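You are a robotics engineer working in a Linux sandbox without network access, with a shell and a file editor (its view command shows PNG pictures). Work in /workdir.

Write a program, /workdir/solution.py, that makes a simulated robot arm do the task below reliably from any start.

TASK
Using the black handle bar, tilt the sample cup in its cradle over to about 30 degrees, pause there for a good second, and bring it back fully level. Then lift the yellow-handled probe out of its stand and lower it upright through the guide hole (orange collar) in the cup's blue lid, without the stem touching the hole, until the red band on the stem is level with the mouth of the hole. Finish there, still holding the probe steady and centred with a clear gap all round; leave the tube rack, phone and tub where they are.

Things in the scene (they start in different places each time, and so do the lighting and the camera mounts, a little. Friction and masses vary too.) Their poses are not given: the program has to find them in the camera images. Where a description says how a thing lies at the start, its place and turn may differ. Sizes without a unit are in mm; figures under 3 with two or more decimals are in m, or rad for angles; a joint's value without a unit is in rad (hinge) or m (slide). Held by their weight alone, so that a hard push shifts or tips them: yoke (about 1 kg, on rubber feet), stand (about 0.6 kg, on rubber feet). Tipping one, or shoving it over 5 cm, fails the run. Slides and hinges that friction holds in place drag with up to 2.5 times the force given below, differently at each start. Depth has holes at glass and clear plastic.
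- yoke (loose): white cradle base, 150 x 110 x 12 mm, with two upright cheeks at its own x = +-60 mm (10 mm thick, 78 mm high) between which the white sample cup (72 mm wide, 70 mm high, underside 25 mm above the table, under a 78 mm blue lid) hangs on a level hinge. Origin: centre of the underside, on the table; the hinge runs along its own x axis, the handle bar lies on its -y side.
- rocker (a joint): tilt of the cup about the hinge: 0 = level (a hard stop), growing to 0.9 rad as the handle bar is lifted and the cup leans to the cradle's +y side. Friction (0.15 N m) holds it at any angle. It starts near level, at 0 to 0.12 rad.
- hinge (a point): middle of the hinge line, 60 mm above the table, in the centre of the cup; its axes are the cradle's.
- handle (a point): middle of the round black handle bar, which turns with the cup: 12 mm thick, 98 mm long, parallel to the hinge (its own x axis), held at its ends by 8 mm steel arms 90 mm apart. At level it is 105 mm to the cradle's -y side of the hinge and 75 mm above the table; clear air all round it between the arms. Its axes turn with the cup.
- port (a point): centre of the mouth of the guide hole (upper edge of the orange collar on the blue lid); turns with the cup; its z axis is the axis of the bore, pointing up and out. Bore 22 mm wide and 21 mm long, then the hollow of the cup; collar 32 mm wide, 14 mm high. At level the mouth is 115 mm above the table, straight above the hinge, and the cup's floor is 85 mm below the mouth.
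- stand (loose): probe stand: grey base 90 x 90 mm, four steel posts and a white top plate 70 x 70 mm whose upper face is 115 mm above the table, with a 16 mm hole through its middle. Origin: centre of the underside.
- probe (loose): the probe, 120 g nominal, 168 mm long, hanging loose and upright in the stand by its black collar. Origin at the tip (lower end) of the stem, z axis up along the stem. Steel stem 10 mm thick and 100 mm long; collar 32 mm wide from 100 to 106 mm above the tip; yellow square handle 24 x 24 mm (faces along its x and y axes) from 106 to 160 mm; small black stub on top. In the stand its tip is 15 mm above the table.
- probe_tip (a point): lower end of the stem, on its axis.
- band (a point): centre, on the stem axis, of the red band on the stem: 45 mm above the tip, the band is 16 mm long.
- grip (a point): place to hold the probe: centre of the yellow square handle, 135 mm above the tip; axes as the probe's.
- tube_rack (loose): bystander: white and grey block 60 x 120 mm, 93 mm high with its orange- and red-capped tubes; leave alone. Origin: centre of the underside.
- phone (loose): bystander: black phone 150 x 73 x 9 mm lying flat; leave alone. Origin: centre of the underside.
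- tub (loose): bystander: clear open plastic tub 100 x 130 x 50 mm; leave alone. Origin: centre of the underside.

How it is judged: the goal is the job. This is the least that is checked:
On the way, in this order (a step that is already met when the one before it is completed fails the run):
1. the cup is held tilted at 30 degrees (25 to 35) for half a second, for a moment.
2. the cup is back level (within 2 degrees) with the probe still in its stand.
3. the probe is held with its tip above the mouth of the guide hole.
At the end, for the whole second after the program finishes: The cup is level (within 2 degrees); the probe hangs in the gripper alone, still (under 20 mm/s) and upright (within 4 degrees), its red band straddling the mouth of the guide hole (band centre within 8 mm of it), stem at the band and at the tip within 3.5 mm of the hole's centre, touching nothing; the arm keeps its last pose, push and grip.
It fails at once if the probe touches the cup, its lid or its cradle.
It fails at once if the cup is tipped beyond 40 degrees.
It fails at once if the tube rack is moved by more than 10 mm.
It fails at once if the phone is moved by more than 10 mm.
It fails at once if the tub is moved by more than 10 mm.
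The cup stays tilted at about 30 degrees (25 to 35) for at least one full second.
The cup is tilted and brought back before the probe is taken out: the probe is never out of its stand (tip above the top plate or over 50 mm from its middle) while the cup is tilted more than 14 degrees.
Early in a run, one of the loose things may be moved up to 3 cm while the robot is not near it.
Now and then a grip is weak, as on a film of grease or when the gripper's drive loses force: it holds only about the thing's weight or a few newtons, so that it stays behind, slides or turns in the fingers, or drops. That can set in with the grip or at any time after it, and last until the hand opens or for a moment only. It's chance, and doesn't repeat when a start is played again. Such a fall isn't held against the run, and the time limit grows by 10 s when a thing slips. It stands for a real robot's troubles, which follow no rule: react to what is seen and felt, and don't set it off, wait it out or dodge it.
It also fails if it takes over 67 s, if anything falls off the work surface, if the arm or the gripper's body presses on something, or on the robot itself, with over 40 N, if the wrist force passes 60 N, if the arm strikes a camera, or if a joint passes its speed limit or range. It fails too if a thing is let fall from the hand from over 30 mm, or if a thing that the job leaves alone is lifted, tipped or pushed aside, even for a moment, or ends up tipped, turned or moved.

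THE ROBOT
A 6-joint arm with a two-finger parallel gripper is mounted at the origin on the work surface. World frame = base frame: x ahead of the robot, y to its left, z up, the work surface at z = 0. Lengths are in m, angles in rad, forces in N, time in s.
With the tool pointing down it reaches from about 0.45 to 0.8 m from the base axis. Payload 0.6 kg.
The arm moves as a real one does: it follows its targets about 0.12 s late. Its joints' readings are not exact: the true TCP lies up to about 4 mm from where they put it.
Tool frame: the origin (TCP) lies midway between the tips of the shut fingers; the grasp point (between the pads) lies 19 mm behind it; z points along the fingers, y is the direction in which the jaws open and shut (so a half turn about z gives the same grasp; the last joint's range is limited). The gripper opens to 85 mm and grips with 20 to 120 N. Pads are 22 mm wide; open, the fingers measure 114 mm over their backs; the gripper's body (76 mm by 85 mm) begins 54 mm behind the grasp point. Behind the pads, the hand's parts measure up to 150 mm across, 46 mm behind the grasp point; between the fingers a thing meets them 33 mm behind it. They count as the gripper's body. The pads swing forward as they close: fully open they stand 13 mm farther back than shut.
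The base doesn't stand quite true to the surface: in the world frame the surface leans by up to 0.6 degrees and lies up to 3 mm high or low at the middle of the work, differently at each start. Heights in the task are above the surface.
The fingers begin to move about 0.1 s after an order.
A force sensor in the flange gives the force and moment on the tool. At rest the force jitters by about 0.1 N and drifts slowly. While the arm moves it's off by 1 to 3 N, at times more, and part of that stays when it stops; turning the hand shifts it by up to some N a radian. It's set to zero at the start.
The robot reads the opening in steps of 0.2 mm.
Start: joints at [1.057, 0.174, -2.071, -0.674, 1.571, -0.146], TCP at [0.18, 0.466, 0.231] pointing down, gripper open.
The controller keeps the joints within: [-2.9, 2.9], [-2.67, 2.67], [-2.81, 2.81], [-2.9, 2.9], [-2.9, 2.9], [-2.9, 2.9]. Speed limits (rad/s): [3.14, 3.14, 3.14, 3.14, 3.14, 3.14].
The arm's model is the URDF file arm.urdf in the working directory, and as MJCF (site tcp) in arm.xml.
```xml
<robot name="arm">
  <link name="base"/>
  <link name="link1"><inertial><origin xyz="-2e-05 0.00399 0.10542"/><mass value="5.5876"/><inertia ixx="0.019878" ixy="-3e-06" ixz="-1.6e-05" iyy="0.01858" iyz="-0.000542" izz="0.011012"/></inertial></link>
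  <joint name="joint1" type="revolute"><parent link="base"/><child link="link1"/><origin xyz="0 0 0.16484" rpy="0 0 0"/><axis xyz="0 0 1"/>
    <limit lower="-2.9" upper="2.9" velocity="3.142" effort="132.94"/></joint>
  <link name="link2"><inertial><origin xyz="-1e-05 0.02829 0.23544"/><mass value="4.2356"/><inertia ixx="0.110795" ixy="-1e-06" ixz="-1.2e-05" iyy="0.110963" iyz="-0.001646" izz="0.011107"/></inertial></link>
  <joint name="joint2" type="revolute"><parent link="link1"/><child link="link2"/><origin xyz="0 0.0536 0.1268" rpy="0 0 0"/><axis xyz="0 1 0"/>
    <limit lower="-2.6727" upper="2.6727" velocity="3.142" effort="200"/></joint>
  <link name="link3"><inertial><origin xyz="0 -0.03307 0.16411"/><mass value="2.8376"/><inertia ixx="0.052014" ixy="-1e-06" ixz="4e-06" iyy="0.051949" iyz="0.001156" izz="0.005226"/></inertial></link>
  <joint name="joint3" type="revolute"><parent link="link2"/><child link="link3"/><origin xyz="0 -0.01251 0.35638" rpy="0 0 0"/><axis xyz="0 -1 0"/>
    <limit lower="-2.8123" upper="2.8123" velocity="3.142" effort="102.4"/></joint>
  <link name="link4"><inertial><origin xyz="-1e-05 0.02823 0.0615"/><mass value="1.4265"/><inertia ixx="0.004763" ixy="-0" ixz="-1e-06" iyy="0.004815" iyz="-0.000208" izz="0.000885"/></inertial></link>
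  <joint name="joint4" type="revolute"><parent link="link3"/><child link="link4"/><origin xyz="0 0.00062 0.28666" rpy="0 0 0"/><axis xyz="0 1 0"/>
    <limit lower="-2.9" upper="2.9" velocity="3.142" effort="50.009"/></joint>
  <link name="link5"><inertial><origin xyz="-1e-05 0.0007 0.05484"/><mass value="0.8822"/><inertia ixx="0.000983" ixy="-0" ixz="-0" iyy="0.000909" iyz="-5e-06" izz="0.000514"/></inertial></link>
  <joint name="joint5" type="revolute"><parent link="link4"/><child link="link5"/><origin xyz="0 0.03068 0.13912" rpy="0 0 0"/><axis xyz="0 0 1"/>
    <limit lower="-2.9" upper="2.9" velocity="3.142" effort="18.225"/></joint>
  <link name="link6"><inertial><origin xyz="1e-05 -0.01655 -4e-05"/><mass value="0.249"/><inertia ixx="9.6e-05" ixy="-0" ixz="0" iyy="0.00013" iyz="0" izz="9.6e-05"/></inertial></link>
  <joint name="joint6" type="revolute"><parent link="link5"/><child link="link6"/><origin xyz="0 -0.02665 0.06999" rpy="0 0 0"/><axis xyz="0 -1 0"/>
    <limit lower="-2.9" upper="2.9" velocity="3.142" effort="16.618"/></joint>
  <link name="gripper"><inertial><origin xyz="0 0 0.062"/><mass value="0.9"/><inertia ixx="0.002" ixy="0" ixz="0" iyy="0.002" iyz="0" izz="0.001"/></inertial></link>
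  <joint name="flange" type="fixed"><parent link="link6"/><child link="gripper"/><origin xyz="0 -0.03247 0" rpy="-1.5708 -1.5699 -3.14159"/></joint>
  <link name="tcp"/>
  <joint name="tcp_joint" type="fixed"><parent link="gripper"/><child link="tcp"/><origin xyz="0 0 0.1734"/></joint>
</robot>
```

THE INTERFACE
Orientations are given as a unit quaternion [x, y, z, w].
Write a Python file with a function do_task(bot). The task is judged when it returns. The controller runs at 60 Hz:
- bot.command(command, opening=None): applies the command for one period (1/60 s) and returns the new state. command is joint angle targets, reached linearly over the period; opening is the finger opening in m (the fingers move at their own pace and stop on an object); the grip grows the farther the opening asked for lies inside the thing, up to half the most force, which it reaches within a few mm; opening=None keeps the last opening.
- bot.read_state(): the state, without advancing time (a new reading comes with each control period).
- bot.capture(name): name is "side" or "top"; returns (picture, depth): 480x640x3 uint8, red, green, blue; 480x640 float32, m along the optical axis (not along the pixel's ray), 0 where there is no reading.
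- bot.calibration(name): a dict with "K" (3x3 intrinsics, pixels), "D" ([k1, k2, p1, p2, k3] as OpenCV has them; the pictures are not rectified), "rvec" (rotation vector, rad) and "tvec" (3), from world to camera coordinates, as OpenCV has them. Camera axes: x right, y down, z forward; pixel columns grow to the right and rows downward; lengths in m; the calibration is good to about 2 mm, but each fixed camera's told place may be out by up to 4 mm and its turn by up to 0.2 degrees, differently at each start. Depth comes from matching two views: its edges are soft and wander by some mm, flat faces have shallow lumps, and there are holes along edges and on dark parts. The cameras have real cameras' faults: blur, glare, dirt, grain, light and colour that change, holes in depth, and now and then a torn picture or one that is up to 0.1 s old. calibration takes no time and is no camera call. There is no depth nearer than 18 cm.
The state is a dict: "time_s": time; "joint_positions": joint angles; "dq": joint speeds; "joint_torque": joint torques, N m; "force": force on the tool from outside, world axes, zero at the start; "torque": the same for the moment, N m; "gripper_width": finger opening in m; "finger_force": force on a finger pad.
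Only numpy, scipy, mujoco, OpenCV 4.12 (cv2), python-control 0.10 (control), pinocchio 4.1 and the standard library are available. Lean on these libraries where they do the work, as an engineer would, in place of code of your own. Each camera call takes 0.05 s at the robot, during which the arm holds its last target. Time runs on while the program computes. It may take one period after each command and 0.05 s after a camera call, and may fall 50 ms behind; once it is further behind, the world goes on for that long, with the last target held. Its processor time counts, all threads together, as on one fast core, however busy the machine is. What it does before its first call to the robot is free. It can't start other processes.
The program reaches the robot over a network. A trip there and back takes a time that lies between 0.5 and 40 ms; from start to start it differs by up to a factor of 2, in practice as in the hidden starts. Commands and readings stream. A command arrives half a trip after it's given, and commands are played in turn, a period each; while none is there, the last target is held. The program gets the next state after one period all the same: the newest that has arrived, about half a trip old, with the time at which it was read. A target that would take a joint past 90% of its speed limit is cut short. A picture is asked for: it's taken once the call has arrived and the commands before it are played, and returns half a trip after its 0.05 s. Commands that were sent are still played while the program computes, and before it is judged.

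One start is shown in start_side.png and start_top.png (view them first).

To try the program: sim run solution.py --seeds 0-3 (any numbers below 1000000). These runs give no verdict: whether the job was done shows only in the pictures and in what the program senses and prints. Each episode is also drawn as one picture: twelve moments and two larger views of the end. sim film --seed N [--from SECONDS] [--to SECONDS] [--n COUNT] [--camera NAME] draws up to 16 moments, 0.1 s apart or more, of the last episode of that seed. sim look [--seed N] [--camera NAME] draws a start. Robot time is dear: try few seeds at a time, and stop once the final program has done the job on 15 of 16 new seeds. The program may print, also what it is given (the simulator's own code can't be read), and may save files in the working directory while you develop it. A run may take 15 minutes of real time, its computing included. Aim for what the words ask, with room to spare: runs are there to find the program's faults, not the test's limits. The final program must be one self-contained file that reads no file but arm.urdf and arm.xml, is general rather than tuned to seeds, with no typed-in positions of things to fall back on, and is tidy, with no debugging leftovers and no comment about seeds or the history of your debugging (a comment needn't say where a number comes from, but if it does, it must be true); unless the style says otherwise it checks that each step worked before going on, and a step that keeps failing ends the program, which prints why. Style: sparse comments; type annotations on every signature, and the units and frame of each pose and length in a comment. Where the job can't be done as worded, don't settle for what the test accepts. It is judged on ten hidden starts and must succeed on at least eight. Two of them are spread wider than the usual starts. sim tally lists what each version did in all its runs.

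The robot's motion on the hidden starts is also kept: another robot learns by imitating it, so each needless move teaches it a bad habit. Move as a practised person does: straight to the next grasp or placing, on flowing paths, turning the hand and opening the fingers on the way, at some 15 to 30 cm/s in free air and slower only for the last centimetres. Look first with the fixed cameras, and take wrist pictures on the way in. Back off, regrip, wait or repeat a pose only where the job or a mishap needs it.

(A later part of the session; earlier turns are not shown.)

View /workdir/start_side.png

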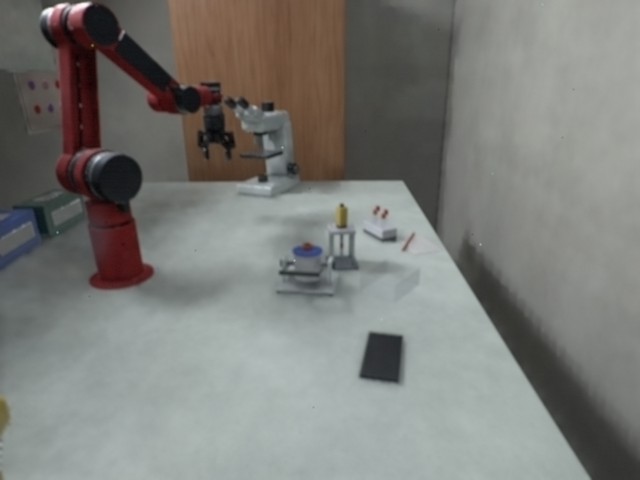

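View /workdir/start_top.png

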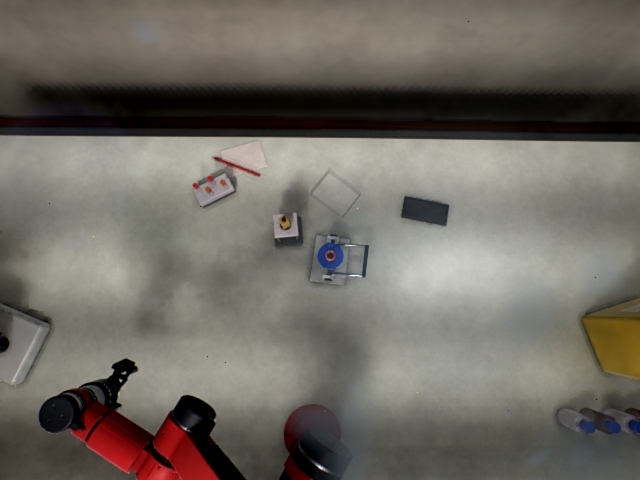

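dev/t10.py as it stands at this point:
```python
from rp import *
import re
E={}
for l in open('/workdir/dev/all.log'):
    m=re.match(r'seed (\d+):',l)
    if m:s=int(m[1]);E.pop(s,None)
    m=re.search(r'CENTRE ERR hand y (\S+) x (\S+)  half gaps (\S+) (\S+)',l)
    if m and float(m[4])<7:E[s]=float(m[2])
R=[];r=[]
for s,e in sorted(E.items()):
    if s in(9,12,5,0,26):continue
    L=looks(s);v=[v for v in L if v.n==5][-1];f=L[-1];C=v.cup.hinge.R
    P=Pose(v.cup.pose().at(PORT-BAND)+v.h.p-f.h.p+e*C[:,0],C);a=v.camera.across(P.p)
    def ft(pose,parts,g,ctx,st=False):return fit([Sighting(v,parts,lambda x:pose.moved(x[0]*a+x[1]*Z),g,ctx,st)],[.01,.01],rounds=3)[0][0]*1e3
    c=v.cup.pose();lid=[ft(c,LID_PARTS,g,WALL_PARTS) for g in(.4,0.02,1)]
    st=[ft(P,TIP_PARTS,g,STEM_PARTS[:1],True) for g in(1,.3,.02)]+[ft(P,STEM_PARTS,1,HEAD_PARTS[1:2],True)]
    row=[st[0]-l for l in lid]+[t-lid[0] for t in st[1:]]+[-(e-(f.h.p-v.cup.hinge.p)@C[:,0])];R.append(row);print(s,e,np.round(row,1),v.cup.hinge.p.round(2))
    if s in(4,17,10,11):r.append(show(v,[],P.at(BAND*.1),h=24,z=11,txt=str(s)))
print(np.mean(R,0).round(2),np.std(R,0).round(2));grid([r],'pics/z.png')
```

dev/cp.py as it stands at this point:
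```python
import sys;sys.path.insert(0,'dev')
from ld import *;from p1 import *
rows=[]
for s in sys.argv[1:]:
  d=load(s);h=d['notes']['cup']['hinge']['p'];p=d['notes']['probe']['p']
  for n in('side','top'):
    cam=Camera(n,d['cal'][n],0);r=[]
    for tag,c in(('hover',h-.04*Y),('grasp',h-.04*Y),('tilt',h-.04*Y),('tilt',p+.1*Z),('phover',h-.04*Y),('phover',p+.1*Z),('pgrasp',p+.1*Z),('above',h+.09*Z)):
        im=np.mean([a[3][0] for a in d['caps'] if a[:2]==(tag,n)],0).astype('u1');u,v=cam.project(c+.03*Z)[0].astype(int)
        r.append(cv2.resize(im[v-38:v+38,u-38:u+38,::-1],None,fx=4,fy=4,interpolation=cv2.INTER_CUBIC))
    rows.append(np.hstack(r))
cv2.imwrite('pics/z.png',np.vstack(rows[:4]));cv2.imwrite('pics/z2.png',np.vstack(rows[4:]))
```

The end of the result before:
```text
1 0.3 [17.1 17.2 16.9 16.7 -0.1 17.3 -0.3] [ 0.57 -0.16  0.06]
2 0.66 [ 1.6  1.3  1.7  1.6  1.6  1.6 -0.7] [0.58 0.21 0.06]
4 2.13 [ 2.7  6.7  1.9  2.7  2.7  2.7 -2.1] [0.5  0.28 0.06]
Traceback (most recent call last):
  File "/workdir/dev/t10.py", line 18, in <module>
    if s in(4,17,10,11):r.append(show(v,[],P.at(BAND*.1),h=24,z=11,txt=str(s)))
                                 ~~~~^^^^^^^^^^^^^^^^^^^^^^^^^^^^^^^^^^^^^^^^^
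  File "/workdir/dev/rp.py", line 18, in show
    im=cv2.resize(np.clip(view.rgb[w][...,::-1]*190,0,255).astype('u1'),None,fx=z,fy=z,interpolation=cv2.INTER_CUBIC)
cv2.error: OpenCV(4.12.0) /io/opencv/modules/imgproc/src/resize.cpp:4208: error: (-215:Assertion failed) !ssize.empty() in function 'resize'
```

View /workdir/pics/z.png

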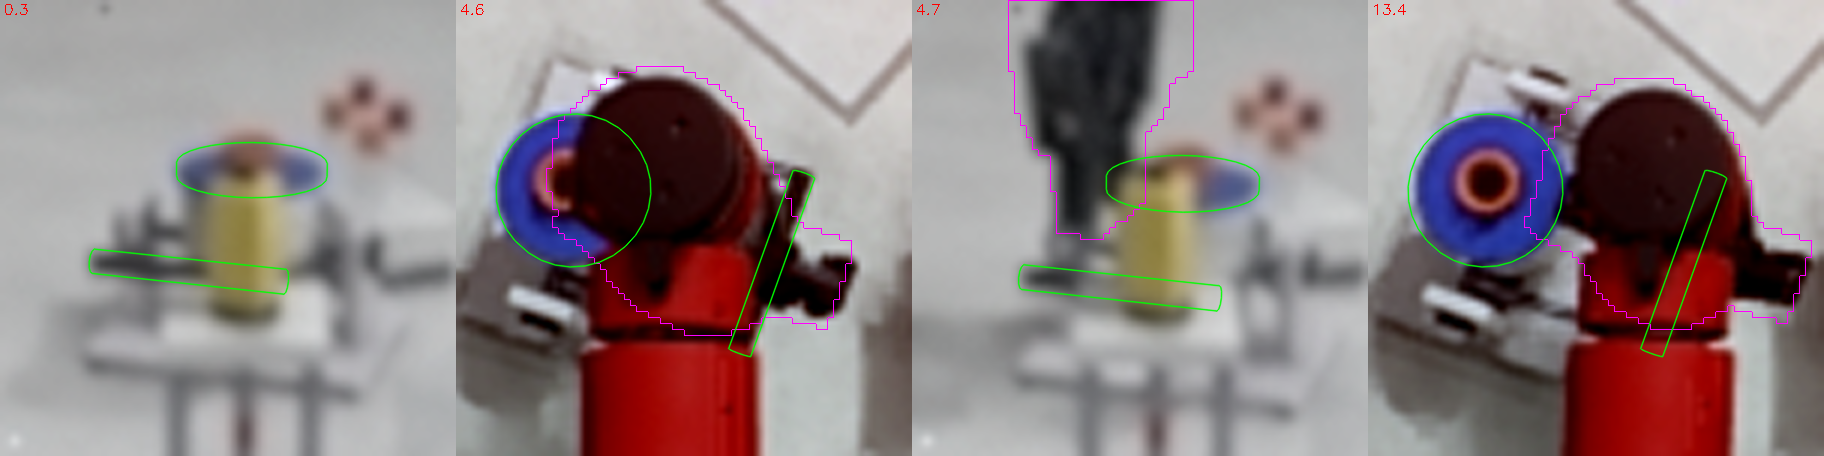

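```bash
cd /workdir; sed -i 's/+e\*C\[:,0\]/+e*1e-3*C[:,0]/; s/-(e-(f.h.p-v.cup.hinge.p)@C/-(e-1e3*(f.h.p-v.cup.hinge.p)@C/' dev/t10.py; python dev/t10.py; grep -n 'finger_force' solution.py
```

View /workdir/pics/z.png

```text
1 0.3 [-0.2 -0.1 -0.4 -0.2 -0.3 -0.2  1. ] [ 0.57 -0.16  0.06]
2 0.66 [-1.2 -1.4 -1.2 -1.2 -0.2 -1.1 -1.4] [0.58 0.21 0.06]
4 2.13 [-2.  -0.5 -2.2 -2.  -2.2 -2.5 -2.4] [0.5  0.28 0.06]
6 0.21 [ 0.2  0.8  0.1  0.2 -0.5  0.  -0.5] [0.51 0.18 0.06]
7 0.58 [-0.1 -0.4 -0.  -0.1  0.6 -0.2  0.6] [ 0.4  -0.12  0.06]
8 -0.35 [ 0.4  1.4 -0.6  0.3 -0.7 -0.7 -1. ] [0.47 0.21 0.06]
10 0.99 [ 0.1  1.1 -0.2  0.  -0.1  0.1 -2.3] [0.57 0.09 0.06]
11 -0.79 [ 1.9  2.4  0.8  1.7  0.5  1.7 -0.1] [0.56 0.19 0.06]
13 -0.41 [0.5 0.3 0.6 0.5 0.4 0.5 3.1] [ 0.47 -0.29  0.06]
14 0.51 [-0.5 -1.1 -0.  -0.5  0.7 -0.2  2.3] [ 0.59 -0.08  0.06]
15 0.14 [ 0.4 -0.4  1.5  0.5  0.8 -0.  -0.8] [0.47 0.18 0.06]
16 -0.14 [0.5 0.7 0.1 0.3 0.1 0.3 2.6] [ 0.42 -0.11  0.06]
17 2.13 [-1.9 -1.8 -2.  -1.8 -1.1 -2.1 -0.1] [0.46 0.18 0.06]
18 -0.01 [ 0.   0.9 -0.9  0.  -0.5  0.2  2.6] [ 0.63 -0.18  0.06]
19 -0.45 [ 0.4  0.4  0.5  0.4 -0.1  0.2  1.1] [ 0.58 -0.15  0.06]
20 -0.21 [ 1.   1.4  0.6 -0.3 -1.   0.5  0.8] [ 0.52 -0.18  0.06]
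21 0.14 [ 0.1 -0.8  0.4  0.1  0.4  0.1 -1.4] [0.54 0.18 0.06]
22 -0.79 [0.8 0.1 1.3 0.8 1.5 0.9 1.9] [ 0.56 -0.07  0.06]
24 0.2 [-0.1  0.1 -0.3 -0.1  0.3 -0.1  1.1] [ 0.45 -0.14  0.06]
25 0.89 [-0.8 -1.5 -0.1 -0.7  0.4 -0.7  0.2] [0.59 0.03 0.06]
27 0.61 [-0.5 -1.2  0.1 -0.5  0.5 -0.4  2.3] [ 0.56 -0.13  0.06]
[-0.04  0.01 -0.1  -0.12 -0.03 -0.19  0.46] [0.88 1.07 0.91 0.81 0.79 0.89 1.61]
658:        return self.spans(width) and self.state["finger_force"] > 42
```

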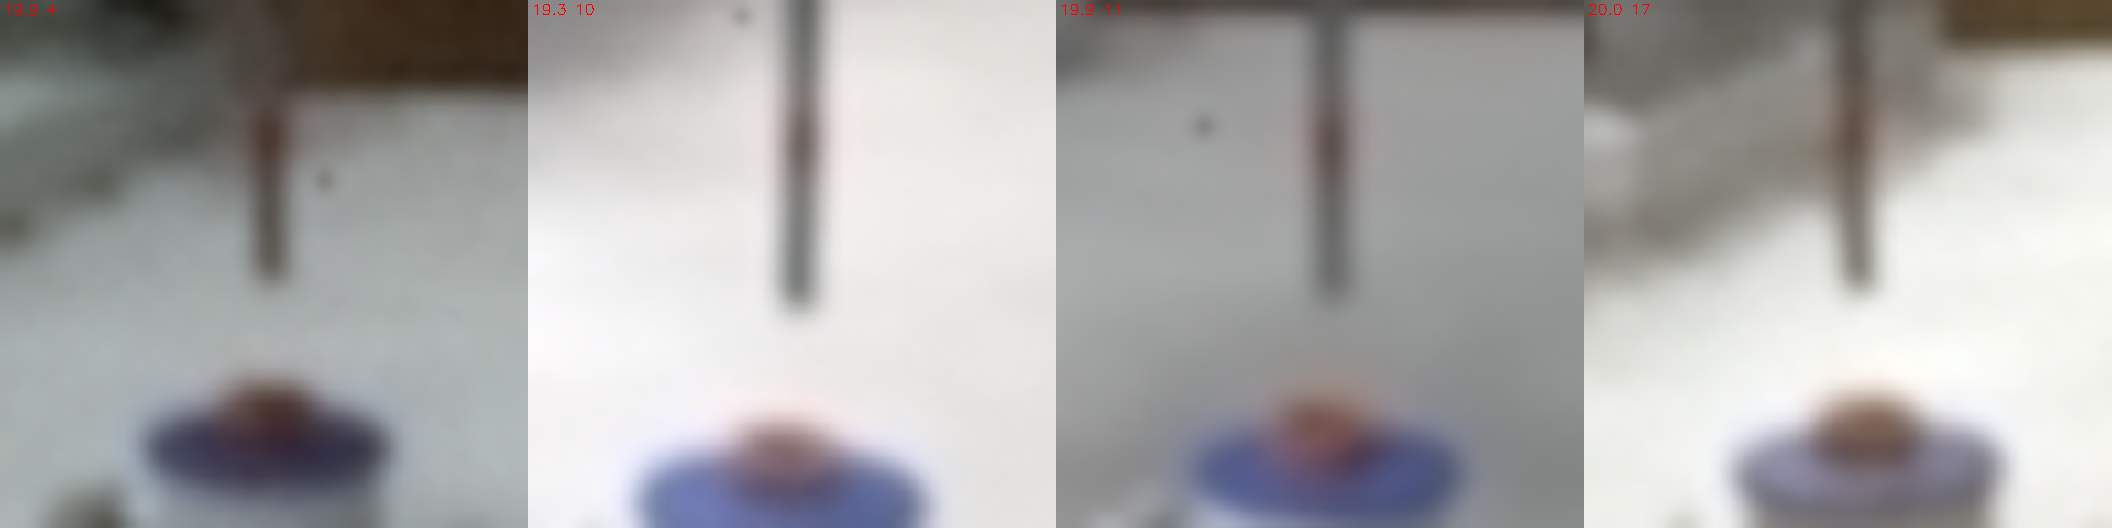

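```bash
cd /workdir; grep -n -i -e dbg -e seed -e todo solution.py; md5sum solution.py; sim run solution.py --seeds 100-107
```

```text
ee34da6e2dc376c6e3561aaceb27be69  solution.py
seed 100: ran (24.35 s, 0.63 s of it while the program computed)
  peaks (forces smoothed over 0.04 s; joint_speed as a share of its limit): {'wrist_N': 6.66, 'joint_speed': 0.35}
  printed:
    done: the probe hangs in the guide hole, wrist moment 0.01 N m
seed 101: ran (25.88 s, 0.74 s of it while the program computed)
  peaks (forces smoothed over 0.04 s; joint_speed as a share of its limit): {'wrist_N': 8.49, 'joint_speed': 0.25}
  printed:
    done: the probe hangs in the guide hole, wrist moment 0.02 N m
seed 102: ran (23.06 s, 0.49 s of it while the program computed)
  peaks (forces smoothed over 0.04 s; joint_speed as a share of its limit): {'wrist_N': 7.03, 'joint_speed': 0.3}
  printed:
    done: the probe hangs in the guide hole, wrist moment 0.01 N m
seed 103: ran (24.67 s, 0.72 s of it while the program computed)
  peaks (forces smoothed over 0.04 s; joint_speed as a share of its limit): {'wrist_N': 6.93, 'joint_speed': 0.24}
  printed:
    done: the probe hangs in the guide hole, wrist moment 0.03 N m
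seed 104: ran (23.75 s, 0.71 s of it while the program computed)
  peaks (forces smoothed over 0.04 s; joint_speed as a share of its limit): {'wrist_N': 7.47, 'joint_speed': 0.39}
  printed:
    done: the probe hangs in the guide hole, wrist moment 0.02 N m
seed 105: ran (25.48 s, 0.72 s of it while the program computed)
  peaks (forces smoothed over 0.04 s; joint_speed as a share of its limit): {'wrist_N': 6.62, 'joint_speed': 0.27}
  printed:
    placing the probe: the grip on the probe gave way
    done: the probe hangs in the guide hole, wrist moment 0.00 N m
seed 106: ran (26.17 s, 0.78 s of it while the program computed)
  peaks (forces smoothed over 0.04 s; joint_speed as a share of its limit): {'wrist_N': 7.41, 'joint_speed': 0.27}
  printed:
    done: the probe hangs in the guide hole, wrist moment 0.03 N m
seed 107: ran (24.15 s, 0.72 s of it while the program computed)
  peaks (forces smoothed over 0.04 s; joint_speed as a share of its limit): {'wrist_N': 7.34, 'joint_speed': 0.45}
  printed:
    done: the probe hangs in the guide hole, wrist moment 0.02 N m
seed 100 drawn, picture: /workdir/pics/film_65_100.png
seed 101 drawn, picture: /workdir/pics/film_65_101.png
seed 102 drawn, picture: /workdir/pics/film_65_102.png
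seed 103 drawn, picture: /workdir/pics/film_65_103.png
seed 104 drawn, picture: /workdir/pics/film_65_104.png
seed 105 drawn, picture: /workdir/pics/film_65_105.png
seed 106 drawn, picture: /workdir/pics/film_65_106.png
seed 107 drawn, picture: /workdir/pics/film_65_107.png
8 run
```

```bash
cd /workdir; md5sum solution.py; sim run solution.py --seeds 108-115 | grep -v drawn; python - <<'E'
import cv2,glob,numpy as np
r=[]
for s in range(100,116):
    im=cv2.imread(sorted(glob.glob(f'pics/film_*_{s}.png'))[-1])[675+120:675+350,600+205:600+425]
    im=cv2.resize(im,None,fx=2.4,fy=2.4,interpolation=cv2.INTER_CUBIC);cv2.putText(im,str(s),(5,22),0,.8,(0,255,255),2);r.append(im)
cv2.imwrite('pics/z.png',np.vstack([np.hstack(r[i:i+4]) for i in (0,4)]));cv2.imwrite('pics/z2.png',np.vstack([np.hstack(r[i:i+4]) for i in (8,12)]))
E
sim tally | tail -8
```

View /workdir/pics/z.png

View /workdir/pics/z2.png

```text
ee34da6e2dc376c6e3561aaceb27be69  solution.py
seed 108: ran (24.67 s, 0.61 s of it while the program computed)
  peaks (forces smoothed over 0.04 s; joint_speed as a share of its limit): {'wrist_N': 6.8, 'joint_speed': 0.45}
  printed:
    done: the probe hangs in the guide hole, wrist moment 0.02 N m
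seed 109: ran (25.36 s, 0.74 s of it while the program computed)
  peaks (forces smoothed over 0.04 s; joint_speed as a share of its limit): {'wrist_N': 7.75, 'joint_speed': 0.3}
  printed:
    done: the probe hangs in the guide hole, wrist moment 0.04 N m
seed 110: ran (24.72 s, 0.68 s of it while the program computed)
  peaks (forces smoothed over 0.04 s; joint_speed as a share of its limit): {'wrist_N': 6.98, 'joint_speed': 0.28}
  printed:
    done: the probe hangs in the guide hole, wrist moment 0.02 N m
seed 111: ran (27.44 s, 0.72 s of it while the program computed)
  peaks (forces smoothed over 0.04 s; joint_speed as a share of its limit): {'wrist_N': 6.74, 'joint_speed': 0.29}
  printed:
    placing the probe: no firm grip on the probe
    done: the probe hangs in the guide hole, wrist moment 0.01 N m
seed 112: ran (24.07 s, 0.78 s of it while the program computed)
  peaks (forces smoothed over 0.04 s; joint_speed as a share of its limit): {'wrist_N': 7.45, 'joint_speed': 0.32}
  printed:
    done: the probe hangs in the guide hole, wrist moment 0.01 N m
seed 113: ran (24.84 s, 0.66 s of it while the program computed)
  peaks (forces smoothed over 0.04 s; joint_speed as a share of its limit): {'wrist_N': 7.15, 'joint_speed': 0.29}
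  printed:
    placing the probe: the grip on the probe gave way
    done: the probe hangs in the guide hole, wrist moment 0.03 N m
seed 114: ran (25.4 s, 0.73 s of it while the program computed)
  peaks (forces smoothed over 0.04 s; joint_speed as a share of its limit): {'wrist_N': 6.98, 'joint_speed': 0.27}
  printed:
    done: the probe hangs in the guide hole, wrist moment 0.02 N m
seed 115: ran (26.21 s, 0.57 s of it while the program computed)
  peaks (forces smoothed over 0.04 s; joint_speed as a share of its limit): {'wrist_N': 8.85, 'joint_speed': 0.27}
  printed:
    done: the probe hangs in the guide hole, wrist moment 0.01 N m
8 run
version 15, dev/prog.py: 8 runs, on seeds 14-21; peak wrist force 8 N, highest fall 0 mm, largest shift of a thing to be left alone 0 mm
version 16, dev/prog.py: 1 runs, on seeds 8; peak wrist force 8 N, highest fall 171 mm, largest shift of a thing to be left alone 0 mm
version 17, dev/prog.py: 1 runs, on seeds 5; peak wrist force 8 N, highest fall 3 mm, largest shift of a thing to be left alone 0 mm
version 18, dev/prog.py: 1 runs, on seeds 8; peak wrist force 8 N, highest fall 189 mm, largest shift of a thing to be left alone 0 mm
version 19, dev/prog.py: 1 runs, on seeds 8; peak wrist force 9 N, highest fall 0 mm, largest shift of a thing to be left alone 0 mm
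version 20, dev/prog.py: 6 runs, on seeds 22-27; peak wrist force 8 N, highest fall 0 mm, largest shift of a thing to be left alone 0 mm
version 21, dev/prog.py: 2 runs, on seeds 4,23; peak wrist force 8 N, highest fall 0 mm, largest shift of a thing to be left alone 0 mm
version 22, solution.py as it stands: 16 runs, on seeds 100-115; peak wrist force 9 N, highest fall 0 mm, largest shift of a thing to be left alone 0 mm
```

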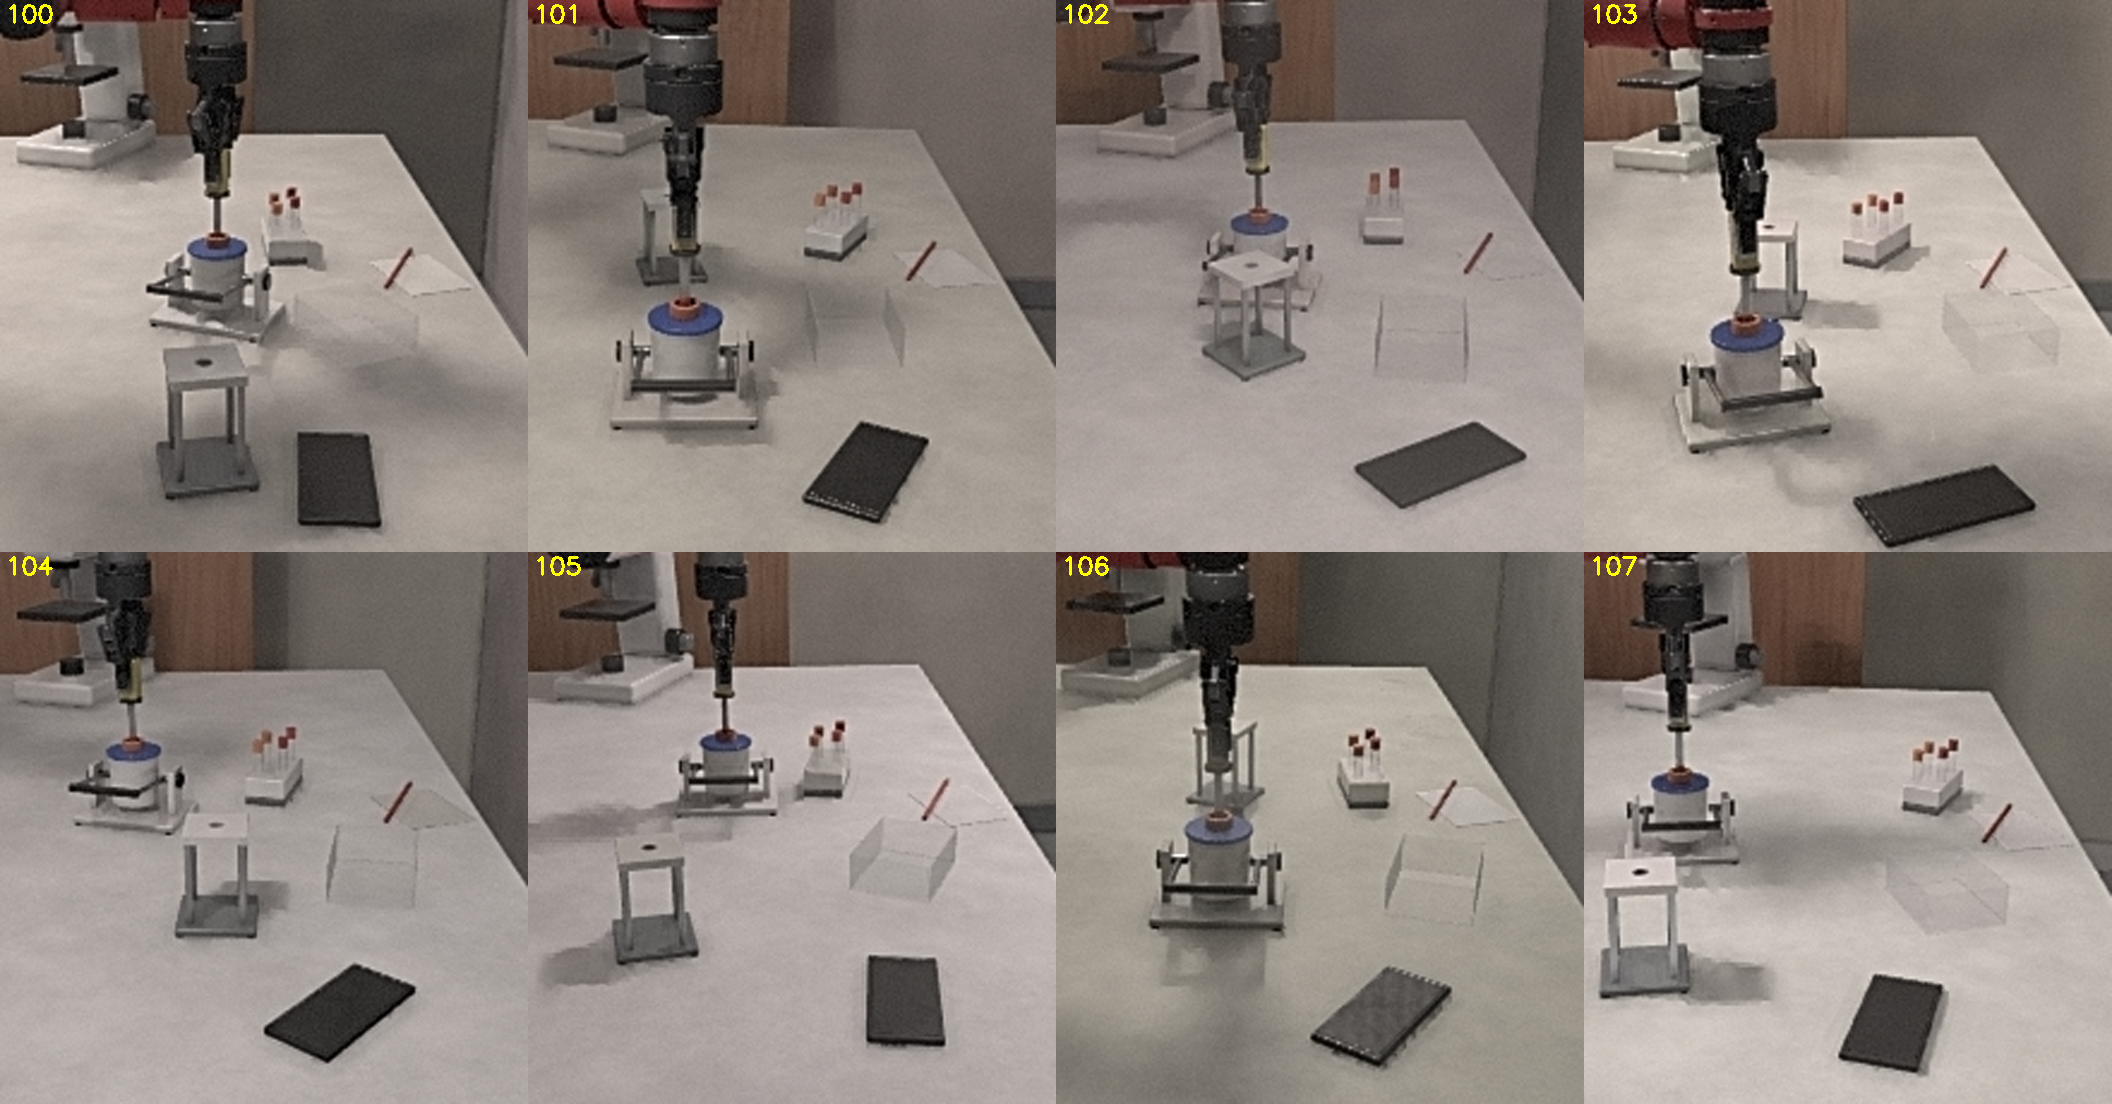

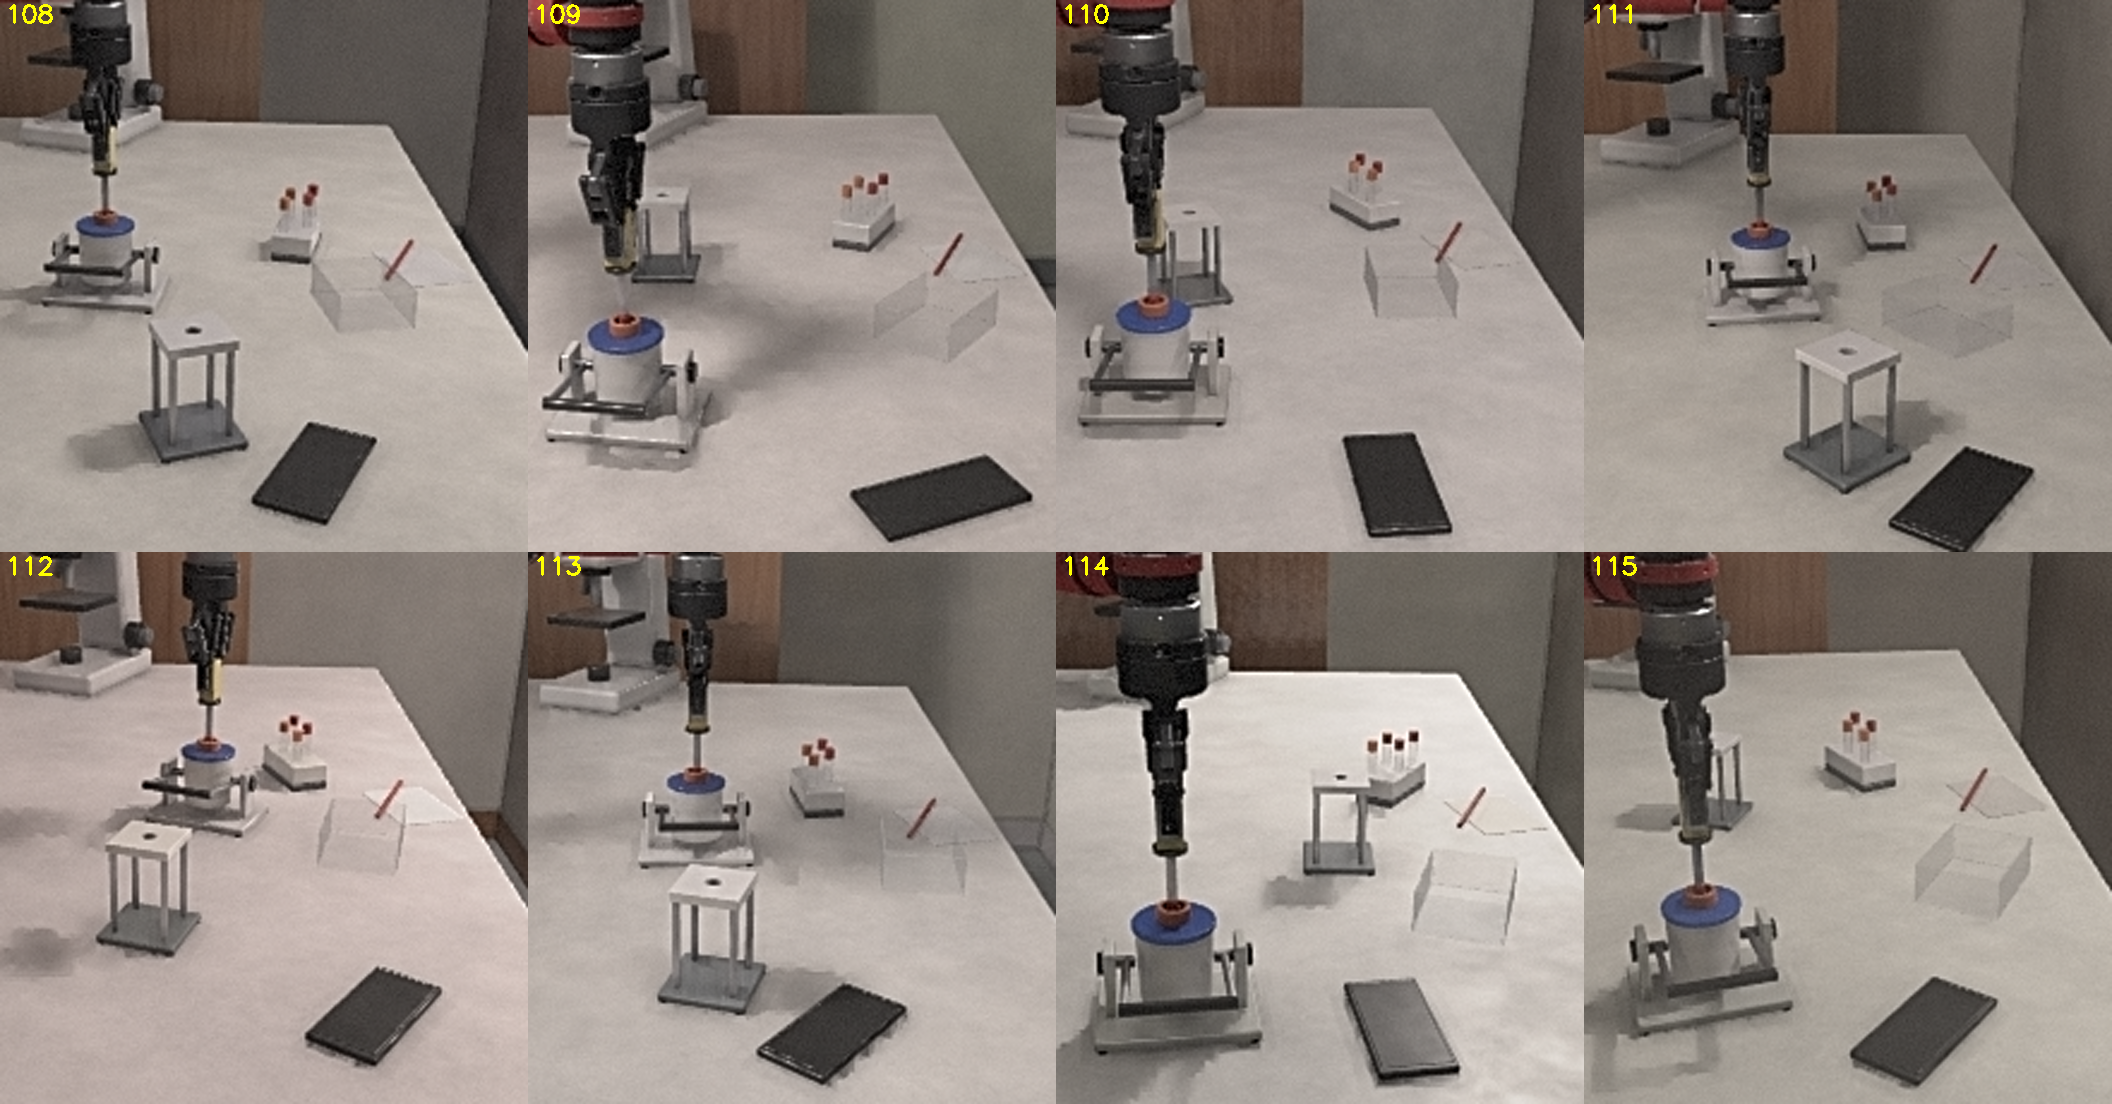

